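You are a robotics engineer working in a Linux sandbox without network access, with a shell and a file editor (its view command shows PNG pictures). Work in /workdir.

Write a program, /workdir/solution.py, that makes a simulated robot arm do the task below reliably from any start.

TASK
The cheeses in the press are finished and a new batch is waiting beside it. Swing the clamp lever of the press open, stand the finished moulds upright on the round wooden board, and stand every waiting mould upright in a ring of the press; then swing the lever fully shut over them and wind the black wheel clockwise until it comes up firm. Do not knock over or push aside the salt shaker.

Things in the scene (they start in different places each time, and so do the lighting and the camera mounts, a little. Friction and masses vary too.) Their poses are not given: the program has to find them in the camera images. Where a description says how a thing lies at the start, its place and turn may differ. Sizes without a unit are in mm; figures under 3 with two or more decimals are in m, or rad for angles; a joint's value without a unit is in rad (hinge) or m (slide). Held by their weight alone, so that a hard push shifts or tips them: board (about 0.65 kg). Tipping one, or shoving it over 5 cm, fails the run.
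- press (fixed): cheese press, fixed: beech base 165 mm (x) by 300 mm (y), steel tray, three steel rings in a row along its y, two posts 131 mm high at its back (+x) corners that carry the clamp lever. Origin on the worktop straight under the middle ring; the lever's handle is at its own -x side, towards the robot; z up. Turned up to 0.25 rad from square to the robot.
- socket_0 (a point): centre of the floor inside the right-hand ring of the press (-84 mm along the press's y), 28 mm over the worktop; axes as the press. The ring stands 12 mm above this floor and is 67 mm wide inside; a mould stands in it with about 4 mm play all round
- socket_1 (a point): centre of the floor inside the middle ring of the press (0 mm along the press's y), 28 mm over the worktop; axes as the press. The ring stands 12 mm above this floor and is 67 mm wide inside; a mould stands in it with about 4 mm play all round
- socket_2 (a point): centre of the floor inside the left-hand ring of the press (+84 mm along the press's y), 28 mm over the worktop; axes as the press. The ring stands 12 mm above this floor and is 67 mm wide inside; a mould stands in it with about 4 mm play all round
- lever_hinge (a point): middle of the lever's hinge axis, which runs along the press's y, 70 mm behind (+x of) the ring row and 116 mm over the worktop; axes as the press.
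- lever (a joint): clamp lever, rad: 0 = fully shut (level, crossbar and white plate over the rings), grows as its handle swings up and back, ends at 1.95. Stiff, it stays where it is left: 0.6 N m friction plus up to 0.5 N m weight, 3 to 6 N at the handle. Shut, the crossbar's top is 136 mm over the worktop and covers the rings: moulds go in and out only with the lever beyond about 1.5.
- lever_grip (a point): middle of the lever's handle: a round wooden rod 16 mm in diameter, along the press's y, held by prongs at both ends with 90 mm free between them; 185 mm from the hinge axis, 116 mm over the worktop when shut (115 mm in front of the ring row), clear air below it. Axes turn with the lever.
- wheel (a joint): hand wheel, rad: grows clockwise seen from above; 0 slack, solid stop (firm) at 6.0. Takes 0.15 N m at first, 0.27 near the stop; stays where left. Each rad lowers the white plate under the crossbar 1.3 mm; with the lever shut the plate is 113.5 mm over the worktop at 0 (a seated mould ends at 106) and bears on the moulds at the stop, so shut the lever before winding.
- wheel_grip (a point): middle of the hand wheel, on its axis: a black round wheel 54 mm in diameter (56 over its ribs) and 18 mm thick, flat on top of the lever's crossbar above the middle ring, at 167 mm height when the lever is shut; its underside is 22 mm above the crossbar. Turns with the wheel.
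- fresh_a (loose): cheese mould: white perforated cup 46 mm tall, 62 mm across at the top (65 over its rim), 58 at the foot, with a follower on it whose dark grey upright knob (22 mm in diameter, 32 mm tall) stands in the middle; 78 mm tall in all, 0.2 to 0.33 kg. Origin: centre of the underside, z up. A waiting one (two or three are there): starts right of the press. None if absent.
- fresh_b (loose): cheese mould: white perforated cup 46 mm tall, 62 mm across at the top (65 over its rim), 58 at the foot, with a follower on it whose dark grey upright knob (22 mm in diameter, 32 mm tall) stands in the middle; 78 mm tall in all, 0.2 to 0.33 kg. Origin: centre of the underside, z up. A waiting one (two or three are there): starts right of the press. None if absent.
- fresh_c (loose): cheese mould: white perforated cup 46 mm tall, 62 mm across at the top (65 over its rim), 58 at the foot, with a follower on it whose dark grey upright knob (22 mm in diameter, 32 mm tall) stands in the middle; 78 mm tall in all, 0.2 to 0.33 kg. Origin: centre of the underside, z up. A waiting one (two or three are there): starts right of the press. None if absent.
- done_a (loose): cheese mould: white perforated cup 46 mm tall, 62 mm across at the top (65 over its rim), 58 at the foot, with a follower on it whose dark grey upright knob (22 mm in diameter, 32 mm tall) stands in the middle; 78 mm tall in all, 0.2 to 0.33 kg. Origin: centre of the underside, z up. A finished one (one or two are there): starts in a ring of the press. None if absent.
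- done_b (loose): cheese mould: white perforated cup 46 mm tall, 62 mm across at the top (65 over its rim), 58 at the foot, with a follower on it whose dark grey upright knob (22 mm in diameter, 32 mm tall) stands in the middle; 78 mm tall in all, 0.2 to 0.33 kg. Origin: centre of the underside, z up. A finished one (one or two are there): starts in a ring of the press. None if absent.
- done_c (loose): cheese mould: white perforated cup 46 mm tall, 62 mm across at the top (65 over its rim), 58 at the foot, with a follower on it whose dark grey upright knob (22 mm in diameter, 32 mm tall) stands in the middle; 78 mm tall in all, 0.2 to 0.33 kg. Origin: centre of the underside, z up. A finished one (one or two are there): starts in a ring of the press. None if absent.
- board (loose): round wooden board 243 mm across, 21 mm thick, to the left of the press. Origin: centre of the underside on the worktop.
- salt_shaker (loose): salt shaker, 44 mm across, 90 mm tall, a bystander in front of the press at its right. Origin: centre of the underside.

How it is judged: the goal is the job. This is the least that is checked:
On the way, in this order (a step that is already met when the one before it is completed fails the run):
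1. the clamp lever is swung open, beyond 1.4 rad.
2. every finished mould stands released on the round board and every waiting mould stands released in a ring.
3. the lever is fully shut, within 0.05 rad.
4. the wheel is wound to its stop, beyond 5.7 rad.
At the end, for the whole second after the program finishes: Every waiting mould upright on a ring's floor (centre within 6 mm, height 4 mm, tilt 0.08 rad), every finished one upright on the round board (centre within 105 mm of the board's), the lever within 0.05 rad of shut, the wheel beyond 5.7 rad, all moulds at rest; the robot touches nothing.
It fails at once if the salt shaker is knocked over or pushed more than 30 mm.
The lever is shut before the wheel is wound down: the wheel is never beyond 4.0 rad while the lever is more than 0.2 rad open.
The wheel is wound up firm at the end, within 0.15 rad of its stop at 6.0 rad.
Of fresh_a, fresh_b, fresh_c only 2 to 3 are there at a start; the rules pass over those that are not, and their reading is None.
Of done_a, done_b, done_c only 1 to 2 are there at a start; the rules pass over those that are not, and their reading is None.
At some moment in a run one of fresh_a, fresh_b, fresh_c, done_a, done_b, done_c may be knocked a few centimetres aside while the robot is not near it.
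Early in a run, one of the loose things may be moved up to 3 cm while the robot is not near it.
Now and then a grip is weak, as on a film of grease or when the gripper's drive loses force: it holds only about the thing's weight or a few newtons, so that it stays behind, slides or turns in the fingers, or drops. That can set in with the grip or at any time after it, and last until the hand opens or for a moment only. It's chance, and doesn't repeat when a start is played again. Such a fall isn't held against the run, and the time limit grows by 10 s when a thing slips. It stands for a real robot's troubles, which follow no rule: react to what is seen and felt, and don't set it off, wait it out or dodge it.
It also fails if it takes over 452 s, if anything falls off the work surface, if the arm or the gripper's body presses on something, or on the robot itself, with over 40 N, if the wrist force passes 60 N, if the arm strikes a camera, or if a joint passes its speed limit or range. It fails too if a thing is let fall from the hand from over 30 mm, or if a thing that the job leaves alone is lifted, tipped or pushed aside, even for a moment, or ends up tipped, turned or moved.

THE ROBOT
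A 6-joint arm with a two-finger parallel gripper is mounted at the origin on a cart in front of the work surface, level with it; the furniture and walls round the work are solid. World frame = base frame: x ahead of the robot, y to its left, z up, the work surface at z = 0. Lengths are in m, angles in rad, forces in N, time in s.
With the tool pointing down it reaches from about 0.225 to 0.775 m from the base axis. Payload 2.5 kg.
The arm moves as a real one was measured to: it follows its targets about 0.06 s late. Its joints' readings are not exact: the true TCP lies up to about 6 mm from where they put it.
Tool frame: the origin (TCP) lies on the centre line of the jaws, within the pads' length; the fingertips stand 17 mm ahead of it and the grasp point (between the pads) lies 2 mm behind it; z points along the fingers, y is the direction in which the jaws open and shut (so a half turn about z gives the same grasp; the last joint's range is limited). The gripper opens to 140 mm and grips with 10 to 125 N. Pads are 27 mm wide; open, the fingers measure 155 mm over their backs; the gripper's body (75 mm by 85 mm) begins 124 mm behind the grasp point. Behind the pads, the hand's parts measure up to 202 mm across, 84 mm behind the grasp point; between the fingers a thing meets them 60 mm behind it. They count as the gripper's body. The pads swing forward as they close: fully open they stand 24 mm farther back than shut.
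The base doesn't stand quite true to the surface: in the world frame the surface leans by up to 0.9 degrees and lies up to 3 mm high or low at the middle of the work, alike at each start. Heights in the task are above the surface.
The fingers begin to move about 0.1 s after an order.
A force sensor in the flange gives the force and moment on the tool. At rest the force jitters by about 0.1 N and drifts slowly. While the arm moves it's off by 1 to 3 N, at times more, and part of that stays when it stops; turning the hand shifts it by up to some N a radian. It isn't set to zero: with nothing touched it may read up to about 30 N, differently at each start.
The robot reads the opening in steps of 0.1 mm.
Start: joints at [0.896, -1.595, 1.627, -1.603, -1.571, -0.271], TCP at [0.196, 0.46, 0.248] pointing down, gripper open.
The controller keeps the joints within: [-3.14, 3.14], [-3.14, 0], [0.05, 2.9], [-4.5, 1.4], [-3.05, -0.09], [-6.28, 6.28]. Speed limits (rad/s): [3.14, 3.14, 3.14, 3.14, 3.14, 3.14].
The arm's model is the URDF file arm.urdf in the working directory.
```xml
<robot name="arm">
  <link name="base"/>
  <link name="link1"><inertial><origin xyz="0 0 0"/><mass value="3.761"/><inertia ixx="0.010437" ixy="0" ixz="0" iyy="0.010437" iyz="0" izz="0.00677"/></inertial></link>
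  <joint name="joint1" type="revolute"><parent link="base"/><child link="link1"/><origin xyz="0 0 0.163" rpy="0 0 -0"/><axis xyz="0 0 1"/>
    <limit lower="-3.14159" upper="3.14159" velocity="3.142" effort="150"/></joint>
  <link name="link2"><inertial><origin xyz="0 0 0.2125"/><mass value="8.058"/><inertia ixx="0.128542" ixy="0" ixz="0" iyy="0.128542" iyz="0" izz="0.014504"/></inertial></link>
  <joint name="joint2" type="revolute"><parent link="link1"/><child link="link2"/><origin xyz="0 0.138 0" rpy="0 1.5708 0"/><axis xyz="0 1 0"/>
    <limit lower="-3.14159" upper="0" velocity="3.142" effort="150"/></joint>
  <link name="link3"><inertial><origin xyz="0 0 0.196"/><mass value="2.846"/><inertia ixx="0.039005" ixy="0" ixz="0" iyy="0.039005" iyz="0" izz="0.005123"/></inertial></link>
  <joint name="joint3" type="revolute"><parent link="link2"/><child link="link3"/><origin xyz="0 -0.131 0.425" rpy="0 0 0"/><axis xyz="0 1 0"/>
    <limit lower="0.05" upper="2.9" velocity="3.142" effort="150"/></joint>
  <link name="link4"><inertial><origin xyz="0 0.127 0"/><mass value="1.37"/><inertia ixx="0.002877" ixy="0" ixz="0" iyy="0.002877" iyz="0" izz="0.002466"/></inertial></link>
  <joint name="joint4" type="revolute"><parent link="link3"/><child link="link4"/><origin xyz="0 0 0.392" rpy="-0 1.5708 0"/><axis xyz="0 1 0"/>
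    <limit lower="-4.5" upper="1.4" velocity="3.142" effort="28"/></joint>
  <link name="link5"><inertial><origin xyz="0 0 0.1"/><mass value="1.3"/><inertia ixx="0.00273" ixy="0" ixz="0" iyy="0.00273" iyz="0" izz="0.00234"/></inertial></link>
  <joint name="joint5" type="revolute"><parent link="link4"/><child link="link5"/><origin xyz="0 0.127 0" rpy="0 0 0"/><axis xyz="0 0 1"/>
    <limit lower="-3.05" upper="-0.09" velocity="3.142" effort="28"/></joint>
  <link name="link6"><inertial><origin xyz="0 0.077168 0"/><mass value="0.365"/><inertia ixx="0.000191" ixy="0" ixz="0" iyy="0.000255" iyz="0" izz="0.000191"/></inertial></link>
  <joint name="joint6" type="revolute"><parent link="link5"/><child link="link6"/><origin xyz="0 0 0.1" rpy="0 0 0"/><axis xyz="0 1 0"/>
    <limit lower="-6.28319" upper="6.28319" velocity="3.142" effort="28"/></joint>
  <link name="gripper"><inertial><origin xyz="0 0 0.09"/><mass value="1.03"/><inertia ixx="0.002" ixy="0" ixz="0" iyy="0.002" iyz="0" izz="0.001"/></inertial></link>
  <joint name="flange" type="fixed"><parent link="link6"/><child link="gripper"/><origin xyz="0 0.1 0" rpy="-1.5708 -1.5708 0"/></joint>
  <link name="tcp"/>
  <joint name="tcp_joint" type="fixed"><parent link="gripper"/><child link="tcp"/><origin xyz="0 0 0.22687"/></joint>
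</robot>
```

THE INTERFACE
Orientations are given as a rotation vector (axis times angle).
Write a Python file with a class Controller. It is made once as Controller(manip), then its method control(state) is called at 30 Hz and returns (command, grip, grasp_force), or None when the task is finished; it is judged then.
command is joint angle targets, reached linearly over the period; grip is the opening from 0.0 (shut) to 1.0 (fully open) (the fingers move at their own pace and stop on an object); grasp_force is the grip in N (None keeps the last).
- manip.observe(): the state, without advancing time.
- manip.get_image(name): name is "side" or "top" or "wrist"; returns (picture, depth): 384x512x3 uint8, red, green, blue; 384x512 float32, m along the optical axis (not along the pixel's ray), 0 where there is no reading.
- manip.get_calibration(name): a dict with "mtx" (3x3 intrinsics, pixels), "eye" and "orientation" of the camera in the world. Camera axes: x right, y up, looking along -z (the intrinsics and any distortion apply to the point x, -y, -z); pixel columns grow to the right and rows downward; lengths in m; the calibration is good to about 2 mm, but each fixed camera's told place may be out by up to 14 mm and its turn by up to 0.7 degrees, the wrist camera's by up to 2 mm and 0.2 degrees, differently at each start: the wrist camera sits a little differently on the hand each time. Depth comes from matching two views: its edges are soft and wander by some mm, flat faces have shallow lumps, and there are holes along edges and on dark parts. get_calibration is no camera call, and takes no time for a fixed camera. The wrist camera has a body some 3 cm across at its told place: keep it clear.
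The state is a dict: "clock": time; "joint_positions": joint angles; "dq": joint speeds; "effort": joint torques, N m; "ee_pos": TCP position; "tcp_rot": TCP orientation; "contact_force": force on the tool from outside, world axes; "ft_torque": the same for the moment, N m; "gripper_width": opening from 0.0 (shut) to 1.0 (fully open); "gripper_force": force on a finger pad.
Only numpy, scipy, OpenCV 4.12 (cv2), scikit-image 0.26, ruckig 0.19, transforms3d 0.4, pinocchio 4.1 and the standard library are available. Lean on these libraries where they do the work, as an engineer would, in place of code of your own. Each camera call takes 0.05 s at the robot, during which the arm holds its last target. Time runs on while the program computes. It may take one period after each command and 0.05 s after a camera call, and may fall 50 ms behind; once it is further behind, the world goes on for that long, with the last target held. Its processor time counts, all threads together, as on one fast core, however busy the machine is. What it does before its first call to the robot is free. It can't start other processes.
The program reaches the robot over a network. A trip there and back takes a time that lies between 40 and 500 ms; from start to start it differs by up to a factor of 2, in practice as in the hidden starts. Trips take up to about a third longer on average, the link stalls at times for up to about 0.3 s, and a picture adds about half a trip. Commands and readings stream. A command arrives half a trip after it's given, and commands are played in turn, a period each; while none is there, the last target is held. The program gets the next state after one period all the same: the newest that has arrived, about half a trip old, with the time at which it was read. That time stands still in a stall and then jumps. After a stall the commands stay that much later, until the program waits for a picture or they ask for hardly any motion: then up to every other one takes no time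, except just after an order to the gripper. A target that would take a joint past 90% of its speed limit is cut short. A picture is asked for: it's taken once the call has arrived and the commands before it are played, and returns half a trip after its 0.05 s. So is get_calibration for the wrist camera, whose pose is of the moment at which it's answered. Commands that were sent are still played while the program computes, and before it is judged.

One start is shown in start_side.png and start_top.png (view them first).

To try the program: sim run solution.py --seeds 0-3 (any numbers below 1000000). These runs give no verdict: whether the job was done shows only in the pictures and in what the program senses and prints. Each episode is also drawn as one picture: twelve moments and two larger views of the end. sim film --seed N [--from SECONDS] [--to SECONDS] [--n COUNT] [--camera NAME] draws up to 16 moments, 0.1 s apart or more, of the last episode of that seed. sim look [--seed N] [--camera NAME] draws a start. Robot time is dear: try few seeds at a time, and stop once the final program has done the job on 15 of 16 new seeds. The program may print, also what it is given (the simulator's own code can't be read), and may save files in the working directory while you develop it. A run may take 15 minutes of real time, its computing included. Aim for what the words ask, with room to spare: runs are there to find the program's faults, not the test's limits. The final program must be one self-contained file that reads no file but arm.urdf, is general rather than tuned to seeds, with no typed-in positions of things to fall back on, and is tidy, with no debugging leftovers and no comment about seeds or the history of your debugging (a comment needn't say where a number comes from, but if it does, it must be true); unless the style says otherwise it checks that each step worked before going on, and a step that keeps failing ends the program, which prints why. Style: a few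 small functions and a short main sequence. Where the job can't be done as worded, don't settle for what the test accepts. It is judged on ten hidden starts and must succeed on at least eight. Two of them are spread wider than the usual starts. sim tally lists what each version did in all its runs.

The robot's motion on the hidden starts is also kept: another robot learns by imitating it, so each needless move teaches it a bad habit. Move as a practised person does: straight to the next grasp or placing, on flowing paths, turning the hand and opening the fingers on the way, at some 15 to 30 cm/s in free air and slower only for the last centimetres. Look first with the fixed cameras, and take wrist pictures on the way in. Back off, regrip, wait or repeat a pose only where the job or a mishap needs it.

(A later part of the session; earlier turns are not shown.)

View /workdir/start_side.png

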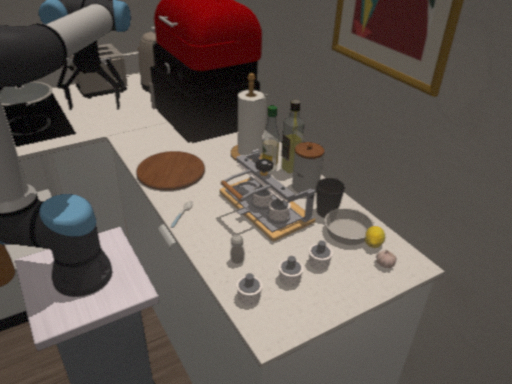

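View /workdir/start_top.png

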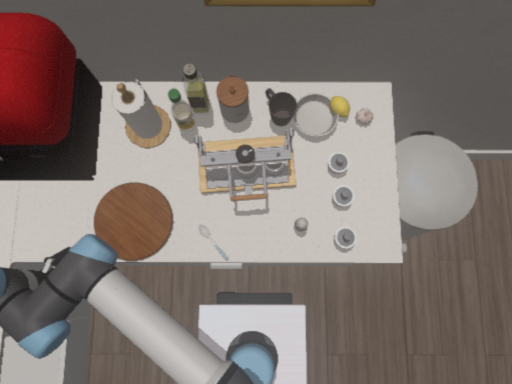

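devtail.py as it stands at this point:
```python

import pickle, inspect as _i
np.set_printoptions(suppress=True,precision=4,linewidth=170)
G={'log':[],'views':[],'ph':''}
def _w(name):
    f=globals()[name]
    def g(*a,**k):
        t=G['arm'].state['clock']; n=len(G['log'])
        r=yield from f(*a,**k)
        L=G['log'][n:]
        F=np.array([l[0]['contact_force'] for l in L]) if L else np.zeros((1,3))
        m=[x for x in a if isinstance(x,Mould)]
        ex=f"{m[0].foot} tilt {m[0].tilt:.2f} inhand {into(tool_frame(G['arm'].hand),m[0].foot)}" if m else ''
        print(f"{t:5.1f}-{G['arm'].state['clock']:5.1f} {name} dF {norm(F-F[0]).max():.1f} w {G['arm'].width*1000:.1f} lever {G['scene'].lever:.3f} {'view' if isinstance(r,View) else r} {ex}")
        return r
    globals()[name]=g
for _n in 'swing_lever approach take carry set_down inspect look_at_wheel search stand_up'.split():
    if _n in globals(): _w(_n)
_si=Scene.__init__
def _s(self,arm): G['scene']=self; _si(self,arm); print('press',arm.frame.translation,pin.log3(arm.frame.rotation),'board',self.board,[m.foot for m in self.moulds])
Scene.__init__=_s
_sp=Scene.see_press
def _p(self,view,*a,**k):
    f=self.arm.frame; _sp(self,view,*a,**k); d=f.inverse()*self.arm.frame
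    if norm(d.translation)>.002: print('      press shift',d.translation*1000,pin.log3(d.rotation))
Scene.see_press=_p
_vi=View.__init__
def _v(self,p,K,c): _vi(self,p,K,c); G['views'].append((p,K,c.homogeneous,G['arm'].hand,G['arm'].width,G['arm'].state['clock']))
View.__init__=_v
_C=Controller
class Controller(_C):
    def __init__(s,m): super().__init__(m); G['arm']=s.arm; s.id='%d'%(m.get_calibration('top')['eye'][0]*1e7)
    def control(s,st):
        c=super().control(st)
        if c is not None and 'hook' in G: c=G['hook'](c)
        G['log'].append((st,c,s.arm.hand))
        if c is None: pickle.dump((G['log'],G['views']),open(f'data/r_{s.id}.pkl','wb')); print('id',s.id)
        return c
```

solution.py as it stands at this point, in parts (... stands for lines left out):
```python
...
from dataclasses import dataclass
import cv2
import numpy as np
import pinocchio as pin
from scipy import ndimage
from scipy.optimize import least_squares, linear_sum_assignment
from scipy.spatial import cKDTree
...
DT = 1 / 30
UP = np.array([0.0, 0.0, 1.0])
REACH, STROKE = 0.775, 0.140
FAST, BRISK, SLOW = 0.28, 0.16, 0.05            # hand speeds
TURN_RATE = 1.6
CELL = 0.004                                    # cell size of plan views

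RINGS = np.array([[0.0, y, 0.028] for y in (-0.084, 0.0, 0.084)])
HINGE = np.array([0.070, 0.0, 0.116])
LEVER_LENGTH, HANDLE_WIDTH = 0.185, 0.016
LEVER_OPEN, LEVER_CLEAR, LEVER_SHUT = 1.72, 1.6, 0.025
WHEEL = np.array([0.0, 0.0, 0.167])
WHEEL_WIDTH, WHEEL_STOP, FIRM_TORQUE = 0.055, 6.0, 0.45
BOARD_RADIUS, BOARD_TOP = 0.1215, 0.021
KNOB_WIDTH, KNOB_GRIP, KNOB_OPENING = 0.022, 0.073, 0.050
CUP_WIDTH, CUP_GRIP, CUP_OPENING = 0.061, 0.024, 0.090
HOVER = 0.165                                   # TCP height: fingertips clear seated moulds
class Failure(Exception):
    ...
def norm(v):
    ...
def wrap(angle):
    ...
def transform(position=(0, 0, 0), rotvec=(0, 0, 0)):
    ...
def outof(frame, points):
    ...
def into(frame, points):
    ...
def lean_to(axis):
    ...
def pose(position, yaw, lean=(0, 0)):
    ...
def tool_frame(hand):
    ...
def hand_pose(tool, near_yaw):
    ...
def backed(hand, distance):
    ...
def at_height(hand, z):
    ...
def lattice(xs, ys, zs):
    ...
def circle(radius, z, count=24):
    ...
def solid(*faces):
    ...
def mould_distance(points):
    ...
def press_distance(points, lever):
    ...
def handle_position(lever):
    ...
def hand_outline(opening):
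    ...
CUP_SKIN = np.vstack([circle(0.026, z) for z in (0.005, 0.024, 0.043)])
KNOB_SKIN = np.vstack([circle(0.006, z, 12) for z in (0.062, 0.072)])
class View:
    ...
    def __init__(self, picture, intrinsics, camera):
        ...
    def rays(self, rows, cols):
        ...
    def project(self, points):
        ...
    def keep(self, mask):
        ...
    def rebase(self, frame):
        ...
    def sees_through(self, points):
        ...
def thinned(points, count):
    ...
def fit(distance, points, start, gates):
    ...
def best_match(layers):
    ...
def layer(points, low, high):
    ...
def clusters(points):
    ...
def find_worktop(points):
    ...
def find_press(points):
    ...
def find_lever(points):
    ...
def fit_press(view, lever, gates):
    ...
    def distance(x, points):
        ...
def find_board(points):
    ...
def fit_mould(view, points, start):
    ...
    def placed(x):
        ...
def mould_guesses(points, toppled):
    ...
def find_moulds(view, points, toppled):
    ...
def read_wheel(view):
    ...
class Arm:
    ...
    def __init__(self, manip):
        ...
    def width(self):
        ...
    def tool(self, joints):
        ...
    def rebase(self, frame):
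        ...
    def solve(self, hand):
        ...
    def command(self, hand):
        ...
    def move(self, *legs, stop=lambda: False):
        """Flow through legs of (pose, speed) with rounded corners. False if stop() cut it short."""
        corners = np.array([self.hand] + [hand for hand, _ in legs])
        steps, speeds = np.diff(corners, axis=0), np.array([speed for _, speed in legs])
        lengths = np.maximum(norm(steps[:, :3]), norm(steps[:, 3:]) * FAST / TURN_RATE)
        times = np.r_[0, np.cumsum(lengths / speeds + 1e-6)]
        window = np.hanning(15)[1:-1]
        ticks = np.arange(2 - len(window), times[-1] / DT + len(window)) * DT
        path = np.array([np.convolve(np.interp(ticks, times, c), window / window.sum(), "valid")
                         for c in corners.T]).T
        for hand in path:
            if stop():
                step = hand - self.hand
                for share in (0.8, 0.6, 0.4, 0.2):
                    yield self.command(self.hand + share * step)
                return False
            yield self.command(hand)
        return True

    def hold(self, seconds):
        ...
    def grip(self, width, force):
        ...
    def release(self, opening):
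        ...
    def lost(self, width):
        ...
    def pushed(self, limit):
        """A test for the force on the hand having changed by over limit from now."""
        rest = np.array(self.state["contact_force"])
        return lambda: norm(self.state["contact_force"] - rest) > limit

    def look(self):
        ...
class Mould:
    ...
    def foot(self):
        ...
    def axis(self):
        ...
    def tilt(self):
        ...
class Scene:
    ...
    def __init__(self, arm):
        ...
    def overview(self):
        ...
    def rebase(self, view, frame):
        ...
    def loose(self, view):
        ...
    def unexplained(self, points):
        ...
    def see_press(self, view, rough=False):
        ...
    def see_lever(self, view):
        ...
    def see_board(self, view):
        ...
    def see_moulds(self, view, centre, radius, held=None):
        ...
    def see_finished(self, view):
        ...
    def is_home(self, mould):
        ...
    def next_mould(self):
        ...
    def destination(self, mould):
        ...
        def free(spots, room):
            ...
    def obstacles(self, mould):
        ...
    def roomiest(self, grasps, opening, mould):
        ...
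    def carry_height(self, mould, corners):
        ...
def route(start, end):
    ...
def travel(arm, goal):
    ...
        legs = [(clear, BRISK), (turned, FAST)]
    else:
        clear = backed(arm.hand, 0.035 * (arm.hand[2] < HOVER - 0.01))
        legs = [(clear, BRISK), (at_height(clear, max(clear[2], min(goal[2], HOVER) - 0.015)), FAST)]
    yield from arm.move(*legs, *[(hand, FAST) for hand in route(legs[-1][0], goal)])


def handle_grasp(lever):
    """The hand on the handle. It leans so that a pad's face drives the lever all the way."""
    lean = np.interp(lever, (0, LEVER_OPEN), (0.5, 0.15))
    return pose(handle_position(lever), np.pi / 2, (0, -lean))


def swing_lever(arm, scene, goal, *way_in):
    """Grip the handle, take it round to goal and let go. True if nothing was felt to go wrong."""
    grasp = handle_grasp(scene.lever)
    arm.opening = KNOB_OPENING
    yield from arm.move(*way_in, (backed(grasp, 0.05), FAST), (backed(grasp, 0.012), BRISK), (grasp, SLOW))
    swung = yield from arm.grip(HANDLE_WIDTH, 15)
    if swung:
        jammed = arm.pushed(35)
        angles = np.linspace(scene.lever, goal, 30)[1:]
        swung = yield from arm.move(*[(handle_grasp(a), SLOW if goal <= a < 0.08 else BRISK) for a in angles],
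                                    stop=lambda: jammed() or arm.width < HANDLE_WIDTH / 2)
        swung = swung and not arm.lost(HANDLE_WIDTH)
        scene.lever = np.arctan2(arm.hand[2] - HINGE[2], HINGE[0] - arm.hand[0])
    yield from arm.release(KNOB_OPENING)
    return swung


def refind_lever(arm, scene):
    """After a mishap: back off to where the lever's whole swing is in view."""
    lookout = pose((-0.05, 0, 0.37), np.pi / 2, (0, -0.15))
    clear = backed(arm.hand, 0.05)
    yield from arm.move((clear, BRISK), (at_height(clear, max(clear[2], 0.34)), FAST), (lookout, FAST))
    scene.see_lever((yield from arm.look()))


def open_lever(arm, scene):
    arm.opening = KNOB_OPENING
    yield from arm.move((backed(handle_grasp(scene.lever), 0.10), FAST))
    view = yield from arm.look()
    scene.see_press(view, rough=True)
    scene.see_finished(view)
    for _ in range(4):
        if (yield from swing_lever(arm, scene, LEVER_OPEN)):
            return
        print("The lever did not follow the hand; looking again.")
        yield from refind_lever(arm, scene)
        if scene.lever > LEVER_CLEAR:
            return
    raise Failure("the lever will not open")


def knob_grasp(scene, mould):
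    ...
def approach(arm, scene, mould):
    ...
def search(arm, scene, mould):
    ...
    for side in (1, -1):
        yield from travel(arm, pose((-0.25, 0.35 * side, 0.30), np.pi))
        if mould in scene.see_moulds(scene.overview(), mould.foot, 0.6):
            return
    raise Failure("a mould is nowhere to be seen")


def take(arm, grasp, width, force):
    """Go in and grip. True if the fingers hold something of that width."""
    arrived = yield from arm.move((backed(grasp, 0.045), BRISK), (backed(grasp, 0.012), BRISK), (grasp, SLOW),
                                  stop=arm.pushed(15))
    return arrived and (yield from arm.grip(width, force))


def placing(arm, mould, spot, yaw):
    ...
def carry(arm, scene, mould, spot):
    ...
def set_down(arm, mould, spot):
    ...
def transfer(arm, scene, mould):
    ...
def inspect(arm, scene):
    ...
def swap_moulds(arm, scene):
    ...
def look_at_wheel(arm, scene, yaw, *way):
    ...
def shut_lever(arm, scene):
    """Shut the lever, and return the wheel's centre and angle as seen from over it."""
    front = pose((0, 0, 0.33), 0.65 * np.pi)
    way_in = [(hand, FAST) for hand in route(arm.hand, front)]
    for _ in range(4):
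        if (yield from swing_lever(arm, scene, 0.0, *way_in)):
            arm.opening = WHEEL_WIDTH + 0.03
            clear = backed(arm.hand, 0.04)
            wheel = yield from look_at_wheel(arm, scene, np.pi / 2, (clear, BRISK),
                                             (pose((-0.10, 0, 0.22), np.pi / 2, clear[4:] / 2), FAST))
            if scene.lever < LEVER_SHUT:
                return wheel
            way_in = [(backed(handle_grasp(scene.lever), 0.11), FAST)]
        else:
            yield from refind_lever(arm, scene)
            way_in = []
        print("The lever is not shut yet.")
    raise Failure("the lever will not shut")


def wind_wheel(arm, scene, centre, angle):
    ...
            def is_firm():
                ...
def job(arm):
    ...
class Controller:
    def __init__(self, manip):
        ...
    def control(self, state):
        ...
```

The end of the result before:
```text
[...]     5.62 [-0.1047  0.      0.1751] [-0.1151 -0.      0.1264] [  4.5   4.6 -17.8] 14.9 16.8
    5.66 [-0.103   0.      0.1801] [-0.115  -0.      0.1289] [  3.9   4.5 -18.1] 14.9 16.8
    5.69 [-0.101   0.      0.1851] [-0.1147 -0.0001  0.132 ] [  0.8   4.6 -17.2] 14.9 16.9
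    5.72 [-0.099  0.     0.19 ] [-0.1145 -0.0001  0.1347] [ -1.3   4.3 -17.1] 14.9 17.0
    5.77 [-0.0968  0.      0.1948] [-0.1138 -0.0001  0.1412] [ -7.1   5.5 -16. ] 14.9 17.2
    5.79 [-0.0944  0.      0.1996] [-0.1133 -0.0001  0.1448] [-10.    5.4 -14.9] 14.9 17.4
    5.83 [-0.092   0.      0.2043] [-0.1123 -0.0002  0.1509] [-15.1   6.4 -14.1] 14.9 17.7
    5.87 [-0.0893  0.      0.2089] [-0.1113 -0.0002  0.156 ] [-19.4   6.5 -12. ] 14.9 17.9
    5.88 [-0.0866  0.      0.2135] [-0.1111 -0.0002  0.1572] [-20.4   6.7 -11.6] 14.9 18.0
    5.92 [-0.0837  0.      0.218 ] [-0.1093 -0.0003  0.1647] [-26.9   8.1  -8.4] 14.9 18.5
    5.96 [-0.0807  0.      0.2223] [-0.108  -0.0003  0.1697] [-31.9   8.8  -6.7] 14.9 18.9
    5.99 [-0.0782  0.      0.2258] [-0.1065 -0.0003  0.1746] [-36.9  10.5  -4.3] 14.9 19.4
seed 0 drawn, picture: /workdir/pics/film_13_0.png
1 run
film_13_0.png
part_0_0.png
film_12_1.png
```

```bash
cd /workdir; python - <<'E'
s=open('solution.py').read()
a=s.index('def handle_grasp'); b=s.index('def refind_lever')
s=s[:a]+'''def lifting_pose(lever):
    """The leaning hand that lifts the handle on the face of one pad.

    The rod rolls on that pad and would wedge against the hinge, so the fingers start
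    deep and are drawn back faster than it rolls.
    """
    lean = np.interp(lever, (0, LEVER_OPEN), (0.5, 0.15))
    depth = np.interp(lever, (0, 0.5, 1.1), (0.026, 0.010, 0.002))
    return backed(pose(handle_position(lever), np.pi / 2, (0, -lean)), -depth)


def lowering_pose(lever):
    """The hand that brings the handle down. It ends upright, so at the stop the rod can slide."""
    lean = np.interp(lever, (0, 0.4), (0, 0.15))
    return backed(pose(handle_position(lever), np.pi / 2, (0, -lean)), -0.004)


def let_go_of_lever(arm, scene):
    """Release the handle; True if it was still between the fingers."""
    held = not arm.lost(HANDLE_WIDTH)
    scene.lever = max(0, np.arctan2(arm.hand[2] - HINGE[2], HINGE[0] - arm.hand[0]))
    yield from arm.release(HANDLE_OPENING)
    return held


def lift_lever(arm, scene):
    """Cradle the handle, swing it up, and pinch it for the last part. True if it came along."""
    start = lifting_pose(scene.lever)
    swing = [(lifting_pose(a), BRISK, (HANDLE_WIDTH + 0.005) * (a < 1.1))
             for a in np.linspace(scene.lever, LEVER_OPEN, 30)[1:]]
    arm.squeeze = LIGHT_GRIP
    arrived = yield from arm.move((backed(start, 0.06), FAST), (backed(start, 0.008), BRISK),
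                                  (start, SLOW, HANDLE_WIDTH + 0.005), *swing, stop=arm.pushed(30))
    return (yield from let_go_of_lever(arm, scene)) and arrived


def lower_lever(arm, scene, way_in):
    """Grip the handle and bring it down until the stop is felt. True if it came along."""
    grasp = lowering_pose(scene.lever)
    arm.opening = HANDLE_OPENING
    if (yield from take(arm, grasp, HANDLE_WIDTH, LIGHT_GRIP, *way_in)):
        jammed, landed = arm.pushed(35), arm.pushed(12)
        swing = [(lowering_pose(a), np.interp(a, (0, 0.15), (SLOW / 2, BRISK)))
                 for a in np.linspace(scene.lever, -0.025, 40)[1:]]
        yield from arm.move(*swing, stop=lambda: jammed() or arm.lost(HANDLE_WIDTH)
                            or (arm.hand[2] < lowering_pose(0)[2] and landed()))
    return (yield from let_go_of_lever(arm, scene)) and scene.lever < 0.1


'''+s[b:]
s=s.replace("LEVER_LENGTH, HANDLE_WIDTH = 0.185, 0.016","LEVER_LENGTH, HANDLE_WIDTH, HANDLE_OPENING, LIGHT_GRIP = 0.185, 0.016, 0.045, 10.0")
s=s.replace('''    arm.opening = KNOB_OPENING
    yield from arm.move((backed(handle_grasp(scene.lever), 0.10), FAST))''','''    lookout = backed(pose(handle_position(scene.lever), np.pi / 2, (0, -0.4)), 0.085)
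    yield from arm.move((at_height(lookout, lookout[2] + 0.03) + pose((-0.02, 0.1, 0), 0), FAST, HANDLE_OPENING),
                        (lookout, FAST))''')
s=s.replace("swing_lever(arm, scene, LEVER_OPEN)","lift_lever(arm, scene)").replace("swing_lever(arm, scene, 0.0, *way_in)","lower_lever(arm, scene, way_in)")
s=s.replace("backed(handle_grasp(scene.lever), 0.11)","backed(lowering_pose(scene.lever), 0.11)")
s=s.replace('''def take(arm, grasp, width, force):''','''def take(arm, grasp, width, force, *way_in):''').replace('''arm.move((backed(grasp, 0.045), BRISK), (backed(grasp, 0.012), BRISK), (grasp, SLOW),
                                  stop=arm.pushed(15))''','''arm.move(*way_in, (backed(grasp, 0.05), FAST), (backed(grasp, 0.012), BRISK),
                                  (grasp, SLOW), stop=arm.pushed(20))''')
s=s.replace('''Flow through legs of (pose, speed) with rounded corners. False if stop() cut it short."""
        corners = np.array([self.hand] + [hand for hand, _ in legs])
        steps, speeds = np.diff(corners, axis=0), np.array([speed for _, speed in legs])''','''Flow through legs of (pose, speed[, opening]) with rounded corners; False if stop() cut it short."""
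        corners = np.array([self.hand] + [leg[0] for leg in legs])
        steps, speeds = np.diff(corners, axis=0), np.array([leg[1] for leg in legs])''')
s=s.replace('''        for hand in path:
            if stop():''','''        for hand, time in zip(path, ticks[len(window) // 2:]):
            for leg, begins in zip(legs, times):
                if len(leg) > 2 and time >= begins:
                    self.opening = leg[2]
            if stop():''')
s=s.replace('''        """A test for the force on the hand having changed by over limit from now."""
        rest = np.array(self.state["contact_force"])
        return lambda: norm(self.state["contact_force"] - rest) > limit''','''        """A test for a new force over limit on the hand. The sensor's offset turns with the hand."""
        def force():
            return self.state["contact_force"] @ pin.exp3(np.array(self.state["tcp_rot"]))

        rest = force()
        return lambda: norm(force() - rest) > limit''')
s=s.replace("front = pose((0, 0, 0.33), 0.65 * np.pi)","front = pose((0, 0, 0.34), 0.65 * np.pi)")
open('solution.py','w').write(s)
E
sed -i 's/swing_lever approach/lift_lever lower_lever wind_wheel approach/; s/F=np.array(\[l\[0\]\[.contact_force.\] for/F=np.array([l[0]["contact_force"]@pin.exp3(np.array(l[0]["tcp_rot"])) for/' devtail.py
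cat solution.py devtail.py > dev.py; time sim run dev.py --seeds 0-1
```

```text
seed 0: ran (68.33 s, 0.8 s of it while the program computed)
  peaks (forces smoothed over 0.04 s; joint_speed as a share of its limit): {'wrist_N': 31.47, 'joint_speed': 0.53}
  printed:
          press shift [ 6.0661 -0.8449  0.4912] [-0.0012 -0.0009  0.0718]
    press [ 0.5786 -0.0321 -0.0008] [-0.0039 -0.0099 -0.2482] board [-0.1968  0.316   0.0191] [array([ 0.0655, -0.2229,  0.0001]), array([-0.0159, -0.3902, -0.0018]), array([-0.152 , -0.3322, -0.0009])]
          press shift [-5.7254 -0.0692  4.2273] [-0.0075 -0.0031  0.0139]
      3.5-  7.0 lift_lever dF 10.7 w 29.3 lever 1.723 True 
      7.0-  9.3 approach dF 4.3 w 50.0 lever 1.730 None [ 0.0007 -0.0006  0.0276] tilt 0.00 inhand [-0.0008  0.0001  0.1372]
      9.3- 10.9 take dF 4.1 w 20.4 lever 1.730 True 
     10.9- 13.6 carry dF 7.4 w 20.4 lever 1.730 view [-0.1548  0.3167  0.1303] tilt 0.01 inhand [-0.      0.0007  0.0734]
     13.6- 15.3 set_down dF 23.1 w 24.5 lever 1.730 None [-0.1506  0.316   0.0221] tilt 0.01 inhand [-0.      0.0007  0.0734]
     15.3- 17.6 approach dF 6.3 w 50.0 lever 1.729 None [0.0009 0.083  0.0276] tilt 0.00 inhand [-0.0009  0.0003  0.1367]
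     17.6- 19.2 take dF 6.2 w 20.3 lever 1.729 True 
     19.2- 21.7 carry dF 5.6 w 20.3 lever 1.729 view [-0.2329  0.3268  0.1248] tilt 0.00 inhand [-0.0002 -0.0001  0.0733]
     21.7- 23.6 set_down dF 28.0 w 30.3 lever 1.729 None [-0.226   0.3457  0.0216] tilt 0.00 inhand [-0.0002 -0.0001  0.0733]
     23.6- 27.3 approach dF 4.3 w 50.0 lever 1.729 None [ 0.0615 -0.2255 -0.0028] tilt 0.00 inhand [ 0.0041 -0.0026  0.1678]
     27.3- 29.2 take dF 3.4 w 20.3 lever 1.729 True 
     29.2- 31.8 carry dF 8.2 w 20.3 lever 1.729 view [0.0005 0.0841 0.0743] tilt 0.00 inhand [-0.0005  0.0001  0.0737]
     31.8- 33.2 set_down dF 2.3 w 32.3 lever 1.571 None [0.    0.084 0.028] tilt 0.00 inhand [-0.0005  0.0001  0.0737]
     33.2- 35.9 approach dF 2.8 w 50.0 lever 1.571 None [-0.1563 -0.3306 -0.0034] tilt 0.00 inhand [0.0043 0.0016 0.1684]
     35.9- 37.6 take dF 3.6 w 20.4 lever 1.571 True 
     37.6- 40.3 carry dF 7.4 w 20.4 lever 1.571 view [0.0005 0.0005 0.0985] tilt 0.01 inhand [-0.0005  0.0005  0.0735]
     40.3- 41.8 set_down dF 2.3 w 28.3 lever 1.630 None [0.    0.    0.028] tilt 0.01 inhand [-0.0005  0.0005  0.0735]
     41.8- 44.4 approach dF 2.3 w 50.0 lever 1.630 None [-0.0199 -0.389  -0.0035] tilt 0.00 inhand [0.004  0.0012 0.1685]
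     44.4- 46.1 take dF 7.2 w 20.3 lever 1.630 True 
     46.1- 48.6 carry dF 5.8 w 20.3 lever 1.630 view [ 0.0004 -0.0841  0.099 ] tilt 0.01 inhand [-0.0004 -0.0001  0.0733]
     48.6- 50.1 set_down dF 3.4 w 30.3 lever 1.632 None [ 0.    -0.084  0.028] tilt 0.01 inhand [-0.0004 -0.0001  0.0733]
     50.1- 51.6 inspect dF 6.9 w 50.0 lever 1.664 None 
     51.6- 54.5 take dF 16.5 w 15.2 lever 1.664 True 
     51.6- 57.5 lower_lever dF 31.8 w 19.3 lever 0.000 True 
     57.5- 59.3 look_at_wheel dF 4.1 w 85.0 lever 0.000 (array([ 0.    , -0.0005,  0.167 ]), np.float64(0.8552113334772216)) 
     59.3- 60.9 take dF 5.0 w 52.1 lever 0.000 True 
     65.6- 66.8 look_at_wheel dF 2.0 w 85.0 lever 0.003 (array([ 0.    , -0.0005,  0.167 ]), np.float64(5.98647933434055)) 
     59.3- 66.8 wind_wheel dF 9.9 w 85.0 lever 0.003 None 
    Done: moulds swapped, lever shut, wheel firm.
    id 2318435
seed 1: ran (69.18 s, 0.75 s of it while the program computed)
  peaks (forces smoothed over 0.04 s; joint_speed as a share of its limit): {'wrist_N': 58.4, 'joint_speed': 0.56}
  printed:
          press shift [ 3.3723 -0.0556  0.7788] [-0.0007 -0.0017  0.0574]
    press [ 0.5537  0.0718 -0.0042] [ 0.0031 -0.0102  0.2174] board [-0.0873  0.324   0.0182] [array([-0.1515, -0.3776, -0.0011]), array([-0.1634, -0.2233, -0.0028])]
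          press shift [  5.7756 -19.5321   4.927 ] [-0.0185 -0.0005  0.0153]
      3.8-  7.5 lift_lever dF 9.7 w 23.2 lever 1.723 True 
      7.5- 10.0 approach dF 2.8 w 50.0 lever 1.722 None [-0.0002 -0.085   0.0278] tilt 0.00 inhand [-0.0008 -0.0013  0.1368]
     10.0- 11.7 take dF 1.8 w 20.3 lever 1.722 True 
     11.7- 14.8 carry dF 8.8 w 20.3 lever 1.722 view [-0.0452  0.323   0.1307] tilt 0.00 inhand [-0.0001 -0.0011  0.0733]
     14.8- 16.7 set_down dF 26.5 w 24.4 lever 1.722 None [-0.0371  0.324   0.0213] tilt 0.00 inhand [-0.0001 -0.0011  0.0733]
          press shift [ 1.8607 -1.1379  0.9512] [-0.0007 -0.0009 -0.0029]
     16.7- 19.0 approach dF 3.3 w 50.0 lever 1.728 None [0.0003 0.0848 0.0278] tilt 0.00 inhand [-0.0023 -0.0004  0.1363]
     19.0- 20.7 take dF 2.9 w 20.3 lever 1.728 True 
    A mould slipped from the fingers.
     20.7- 22.4 carry dF 4.1 w 0.0 lever 1.728 None [0.001  0.0836 0.0284] tilt 0.00 inhand [-0.0513 -0.0965  0.1371]
     22.4- 23.9 approach dF 7.6 w 50.0 lever 1.725 None [-0.0003  0.0839  0.0278] tilt 0.00 inhand [0.0012 0.0002 0.1371]
     23.9- 25.6 take dF 3.4 w 20.3 lever 1.725 True 
     25.6- 28.2 carry dF 6.8 w 20.3 lever 1.725 view [-0.1206  0.323   0.1242] tilt 0.01 inhand [-0.0005 -0.001   0.0731]
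     28.2- 30.2 set_down dF 32.9 w 24.4 lever 1.725 None [-0.1203  0.349   0.0208] tilt 0.01 inhand [-0.0005 -0.001   0.0731]
     30.2- 33.7 approach dF 2.3 w 50.0 lever 1.725 None [-0.1701 -0.2233 -0.002 ] tilt 0.00 inhand [0.0067 0.     0.167 ]
     33.7- 35.4 take dF 6.3 w 20.3 lever 1.725 True 
     35.4- 38.0 carry dF 6.7 w 20.3 lever 1.725 view [ 0.0004 -0.0011  0.0749] tilt 0.01 inhand [-0.0004 -0.0011  0.0731]
     38.0- 39.5 set_down dF 62.4 w 24.2 lever 1.603 None [0.    0.    0.028] tilt 0.01 inhand [-0.0004 -0.0011  0.0731]
     39.5- 42.4 approach dF 2.8 w 50.0 lever 1.603 None [-0.159  -0.3778 -0.0023] tilt 0.00 inhand [ 0.0075 -0.0002  0.1673]
     42.4- 44.2 take dF 2.4 w 20.4 lever 1.603 True 
     44.2- 47.0 carry dF 7.1 w 20.4 lever 1.603 view [ 0.0003 -0.085   0.0989] tilt 0.01 inhand [-0.0003 -0.001   0.0732]
     47.0- 48.7 set_down dF 3.6 w 28.3 lever 1.631 None [ 0.    -0.084  0.028] tilt 0.01 inhand [-0.0003 -0.001   0.0732]
     48.7- 50.5 inspect dF 4.7 w 50.0 lever 1.661 None 
     50.5- 53.8 take dF 11.1 w 15.4 lever 1.661 True 
     50.5- 57.2 lower_lever dF 34.1 w 23.2 lever 0.000 True 
     57.2- 59.2 look_at_wheel dF 3.7 w 85.0 lever 0.003 (array([ 0.    , -0.0015,  0.167 ]), np.float64(0.3839724354387535)) 
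     59.2- 60.9 take dF 10.8 w 52.1 lever 0.003 True 
     66.2- 67.5 look_at_wheel dF 3.2 w 85.0 lever 0.004 (array([ 0.    , -0.0005,  0.167 ]), np.float64(6.021385919380437)) 
     59.2- 67.5 wind_wheel dF 14.8 w 85.0 lever 0.004 None 
    Done: moulds swapped, lever shut, wheel firm.
    id 2218484
seed 0 drawn, picture: /workdir/pics/film_15_0.png
seed 1 drawn, picture: /workdir/pics/film_15_1.png
2 run

real	1m19.545s
user	0m0.034s
sys	0m0.004s
```

View /workdir/pics/film_15_1.png

```bash
cd /workdir; cat > lg.py <<'E'
import sys,pickle,numpy as np
np.set_printoptions(suppress=True,precision=1,linewidth=170)
log,views=pickle.load(open(f'data/r_{sys.argv[1]}.pkl','rb'))
for r in sys.argv[2:]:
  a,b,n=map(float,r.split(':')); L=[l for l in log if a<=l[0]['clock']<=b]; print()
  for st,c,h in L[::int(n)]: print('%.2f'%st['clock'],h[:3]*1000,'%.2f'%h[3],st['ee_pos']*1000,st['contact_force']-L[0][0]['contact_force'],'%.2f w %.1f'%(st['ft_torque'][2]-L[0][0]['ft_torque'][2],st['gripper_width']*140))
E
python lg.py 2218484 15.7:16.8:3 38.3:39.6:2 55.5:57.2:4 60.9:66.2:10
cat > vw.py <<'E'
import sys,pickle,numpy as np,cv2
log,views=pickle.load(open(f'data/r_{sys.argv[1]}.pkl','rb'))
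a,b=map(float,sys.argv[2:4]); ims=[]
for i,v in enumerate(views):
    if a<=v[5]<=b:
        im=v[0][0][...,::-1].copy(); cv2.putText(im,'%d t=%.1f'%(i,v[5]),(5,20),0,.6,(0,0,255),2); ims.append(im)
while len(ims)%3: ims.append(ims[0]*0)
cv2.imwrite('a.png',np.vstack([np.hstack(ims[i:i+3]) for i in range(0,len(ims),3)]))
E
python vw.py 2218484 27 51
```

View /workdir/a.png

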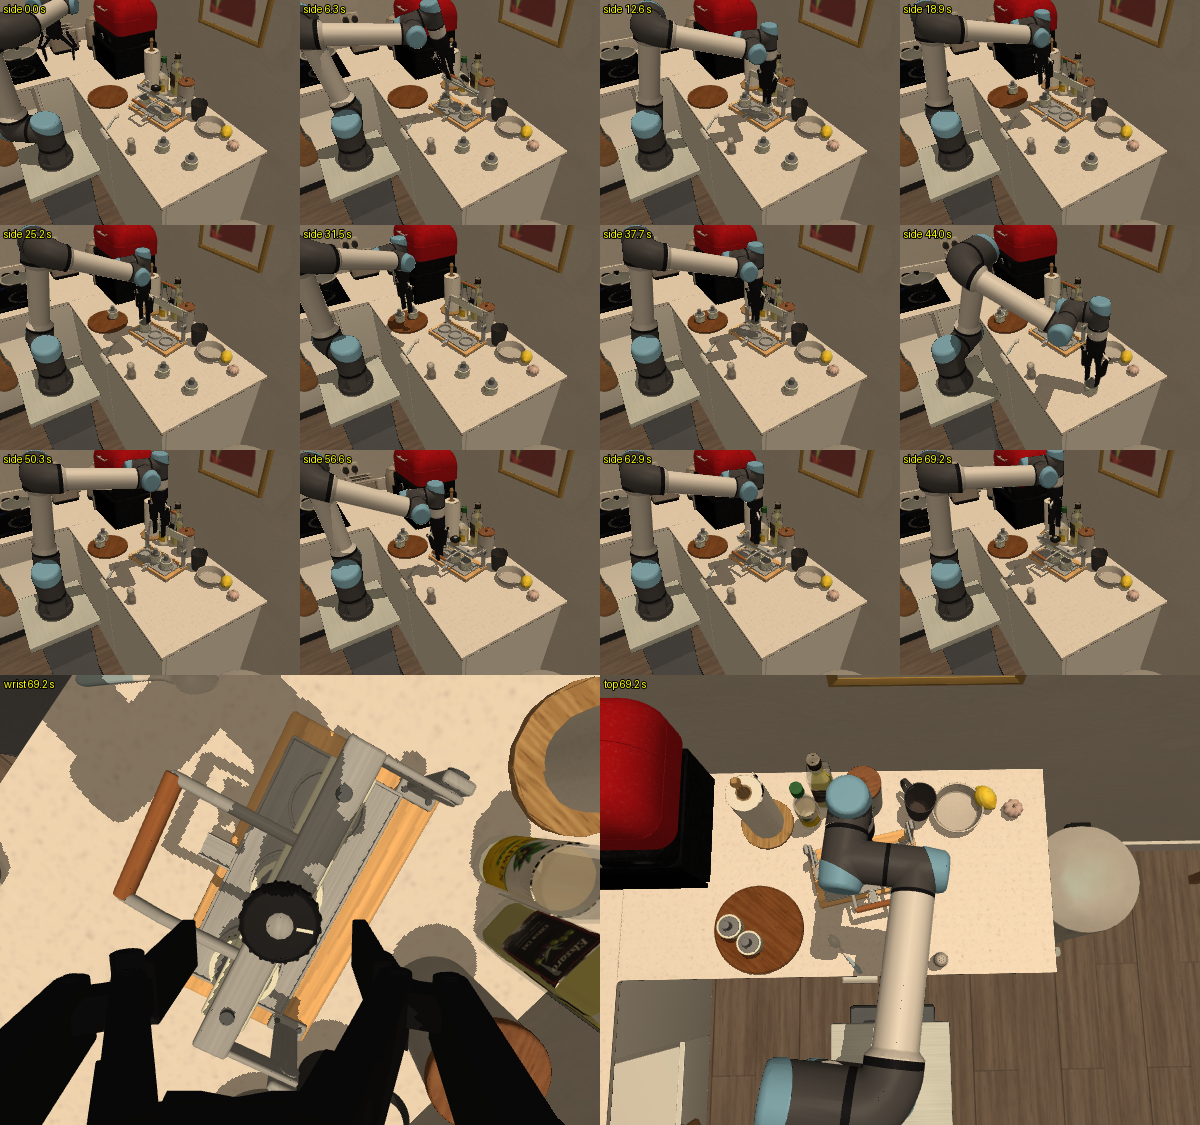

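```text

15.72 [-37.2 325.1 103.4] 3.14 [449.7 363.  156.7] [0. 0. 0.] 0.00 w 20.3
15.79 [-37.2 325.1  98.8] 3.14 [449.9 362.9 144.6] [ 0.1 -0.2  0. ] 0.02 w 20.3
15.91 [-37.2 325.1  95.8] 3.14 [450.2 362.7 128.9] [ 0.2 -0.   0.6] 0.02 w 20.3
16.01 [-37.2 325.1  94.7] 3.14 [450.2 362.5 115.3] [ 0.2 -1.3  0.2] 0.01 w 20.3
16.10 [-37.2 325.1  94.6] 3.14 [450.3 362.4 106.4] [-0.3 -1.1 -0.2] 0.02 w 20.3
16.18 [-37.2 325.1  94.6] 3.14 [450.4 362.3 101.6] [-0.6  0.1  0.5] 0.01 w 20.3
16.32 [-37.2 325.1  94.6] 3.14 [450.6 362.3  94.9] [0.4 0.1 0.6] -0.01 w 20.3
16.42 [-37.2 325.1  94.6] 3.14 [450.9 362.4  92.5] [-4.6 -2.3 21. ] -0.01 w 20.4
16.52 [-37.2 325.1  94.6] 3.14 [451.4 362.7  92.4] [-6.6 -3.4 25.7] -0.02 w 20.4
16.61 [-37.2 325.1  94.6] 3.14 [451.5 362.7  92.5] [-6.  -3.1 24. ] -0.02 w 20.4
16.72 [-37.2 325.1  94.9] 3.14 [451.1 362.5  91.6] [-0.4 -0.5  3.2] 0.02 w 32.3
16.80 [-37.2 325.1  97.8] 3.14 [450.9 362.4  91.1] [-0.1 -0.7  3.4] 0.01 w 49.4

38.32 [  0.1   0.7 132.6] 3.14 [563.7  54.9 150.3] [0. 0. 0.] 0.00 w 20.3
38.38 [ -0.2   1.  124.8] 3.14 [563.6  54.9 150.2] [ 0.2 -0.1 -1.3] 0.01 w 20.2
38.44 [ -0.4   1.1 118.3] 3.14 [563.6  54.9 150.2] [ 0.4 -0.1 -1.1] 0.00 w 20.2
38.51 [ -0.4   1.1 113.6] 3.14 [563.7  54.9 150.2] [ 0.5 -0.3 -1. ] 0.01 w 20.2
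38.58 [ -0.4   1.1 110. ] 3.14 [563.7  54.9 149.5] [ 0.8  0.1 -0.4] 0.00 w 20.2
38.63 [ -0.4   1.1 106.8] 3.14 [563.6  54.9 147.5] [1.  0.2 0. ] 0.01 w 20.2
38.69 [ -0.4   1.1 104.2] 3.14 [563.5  55.  143.6] [0.6 0.3 0.5] -0.01 w 20.2
38.77 [ -0.4   1.1 102.4] 3.14 [563.   55.2 135.2] [0.3 0.3 0.1] 0.02 w 20.2
38.84 [ -0.4   1.1 101.4] 3.14 [562.7  55.3 127.9] [ 0.3 -0.6 -1.1] 0.01 w 20.2
38.90 [ -0.4   1.1 101.2] 3.14 [562.5  55.3 121.8] [-0.   0.2 -2.2] -0.01 w 20.2
38.98 [ -0.4   1.1 101.1] 3.14 [562.4  55.3 116. ] [-0.1  0.2 -0.9] -0.01 w 20.2
39.05 [ -0.4   1.1 101.1] 3.14 [562.6  55.2 111.8] [ 0.2  0.6 -1.4] -0.01 w 20.2
39.12 [ -0.4   1.1 101.1] 3.14 [562.7  55.2 108.7] [-1.6  1.2  7.8] -0.01 w 20.2
39.17 [ -0.4   1.1 101.1] 3.14 [563.7  55.  108. ] [-10.    1.3  41.9] -0.01 w 20.2
39.22 [ -0.4   1.1 101.1] 3.14 [564.3  55.  107.8] [-13.7   1.6  52.5] -0.01 w 20.2
39.32 [ -0.4   1.1 101.1] 3.14 [564.9  54.9 107.7] [-13.    1.5  51.4] -0.05 w 20.2
39.38 [ -0.4   1.1 101.1] 3.14 [565.   54.9 107.5] [-14.8   1.7  59.3] -0.01 w 20.2
39.43 [ -0.4   1.1 101.1] 3.14 [565.1  54.9 107.5] [-14.9   1.8  58.9] -0.02 w 20.2
39.50 [ -0.4   1.1 101.1] 3.14 [565.1  54.9 107.6] [-15.1   1.5  58.2] -0.01 w 20.2
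39.58 [ -0.4   1.1 101.4] 3.14 [563.7  55.1 105.1] [0.2 0.1 0.8] 0.00 w 32.2

55.53 [-107.    -0.   162.6] 1.57 [495.2  40.4 236.1] [0. 0. 0.] 0.00 w 15.4
55.70 [-111.7   -0.   143.2] 1.57 [479.7  36.4 214.8] [-0.1  0.2 -0.7] 0.01 w 15.4
55.82 [-113.9   -0.   128.7] 1.57 [470.6  34.  198.7] [-0.  -0.4 -0.7] -0.01 w 15.4
55.95 [-114.7   -0.   120.3] 1.57 [462.2  31.7 179.2] [-1.   0.3 -1. ] -0.02 w 15.4
56.10 [-114.9   -0.   115.2] 1.57 [455.7  29.9 157.8] [-0.5  0.6 -0.6] -0.02 w 15.2
56.23 [-114.9   -0.   111.5] 1.57 [452.3  28.9 139.3] [ 4.3  0.8 -1.7] -0.09 w 15.4
56.37 [-114.9   -0.   108.7] 1.57 [451.2  28.5 126.3] [ 7.4  3.2 -1.9] -0.12 w 15.4
56.48 [-114.9   -0.   107.5] 1.57 [451.   28.4 119.8] [ 8.8  3.1 -2.1] -0.14 w 15.4
56.63 [-114.9   -0.   107.4] 1.57 [451.3  28.1 115.4] [-3.  3. 25.] -0.19 w 15.4
56.74 [-114.9   -0.   107.4] 1.57 [451.5  27.6 113. ] [-3.5  1.  28.1] -0.21 w 15.4
56.89 [-114.9   -0.   107.4] 1.57 [451.7  27.2 110.2] [-4.3 -1.1 30.8] -0.23 w 15.4
57.01 [-114.9   -0.   107.4] 1.57 [451.7  27.2 109.4] [-5.  -1.3 31.2] -0.23 w 15.4
57.16 [-114.9   -0.   107.4] 1.57 [451.7  27.2 109.3] [-4.9 -1.3 31.1] -0.23 w 15.4

60.92 [  0.   -1.5 171. ] 1.57 [562.   54.7 173.3] [0. 0. 0.] 0.00 w 52.1
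61.27 [  0.   -1.5 171. ] 1.30 [562.   54.7 173.3] [ 0.1 -0.2  0.3] 0.01 w 52.1
61.59 [  0.   -1.5 171. ] 0.77 [562.   54.8 173.3] [-0.1 -1.   0.6] 0.20 w 52.1
61.93 [  0.   -1.5 171. ] 0.24 [561.8  54.8 173.3] [-3.6 -1.   1.7] 0.19 w 52.1
62.23 [  0.   -1.5 171. ] -0.30 [561.6  54.9 173.3] [-6.2 -2.1  2.5] 0.18 w 52.1
62.58 [  0.   -1.5 171. ] -0.83 [561.5  55.1 173.3] [-9.8 -0.8  3.2] 0.18 w 52.1
62.92 [  0.   -1.5 171. ] -1.36 [561.5  55.3 173.3] [-11.5   2.1   4. ] 0.19 w 52.1
63.27 [  0.   -1.5 171. ] -1.90 [561.6  55.5 173.3] [-10.6   5.    2.8] 0.22 w 52.1
63.60 [  0.   -1.5 171. ] -2.43 [561.8  55.7 173.3] [-9.2  9.   2.2] 0.25 w 52.1
63.93 [  0.   -1.5 171. ] -2.96 [562.   55.7 173.3] [-4.  10.1  0.1] 0.28 w 52.1
64.26 [  0.   -1.5 171. ] -3.50 [562.3  55.6 173.3] [-0.3  8.4 -1.3] 0.33 w 52.1
64.56 [  0.   -1.5 171. ] -3.94 [562.4  55.3 173.4] [ 2.6  7.1 -2.7] 0.36 w 52.1
64.92 [  0.   -1.5 171. ] -4.06 [562.3  55.  173.3] [ 3.4  4.3 -1.5] 0.33 w 52.1
65.26 [  0.   -1.5 171. ] -4.15 [562.3  54.9 173.4] [ 3.   3.  -0.7] 0.36 w 52.1
65.59 [  0.   -1.5 171. ] -4.24 [562.2  54.9 173.4] [1.  3.7 1. ] 1.18 w 52.1
65.92 [  0.   -1.5 171. ] -4.24 [561.1  56.2 173.3] [-11.3  11.4   7.2] 1.33 w 52.1
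```

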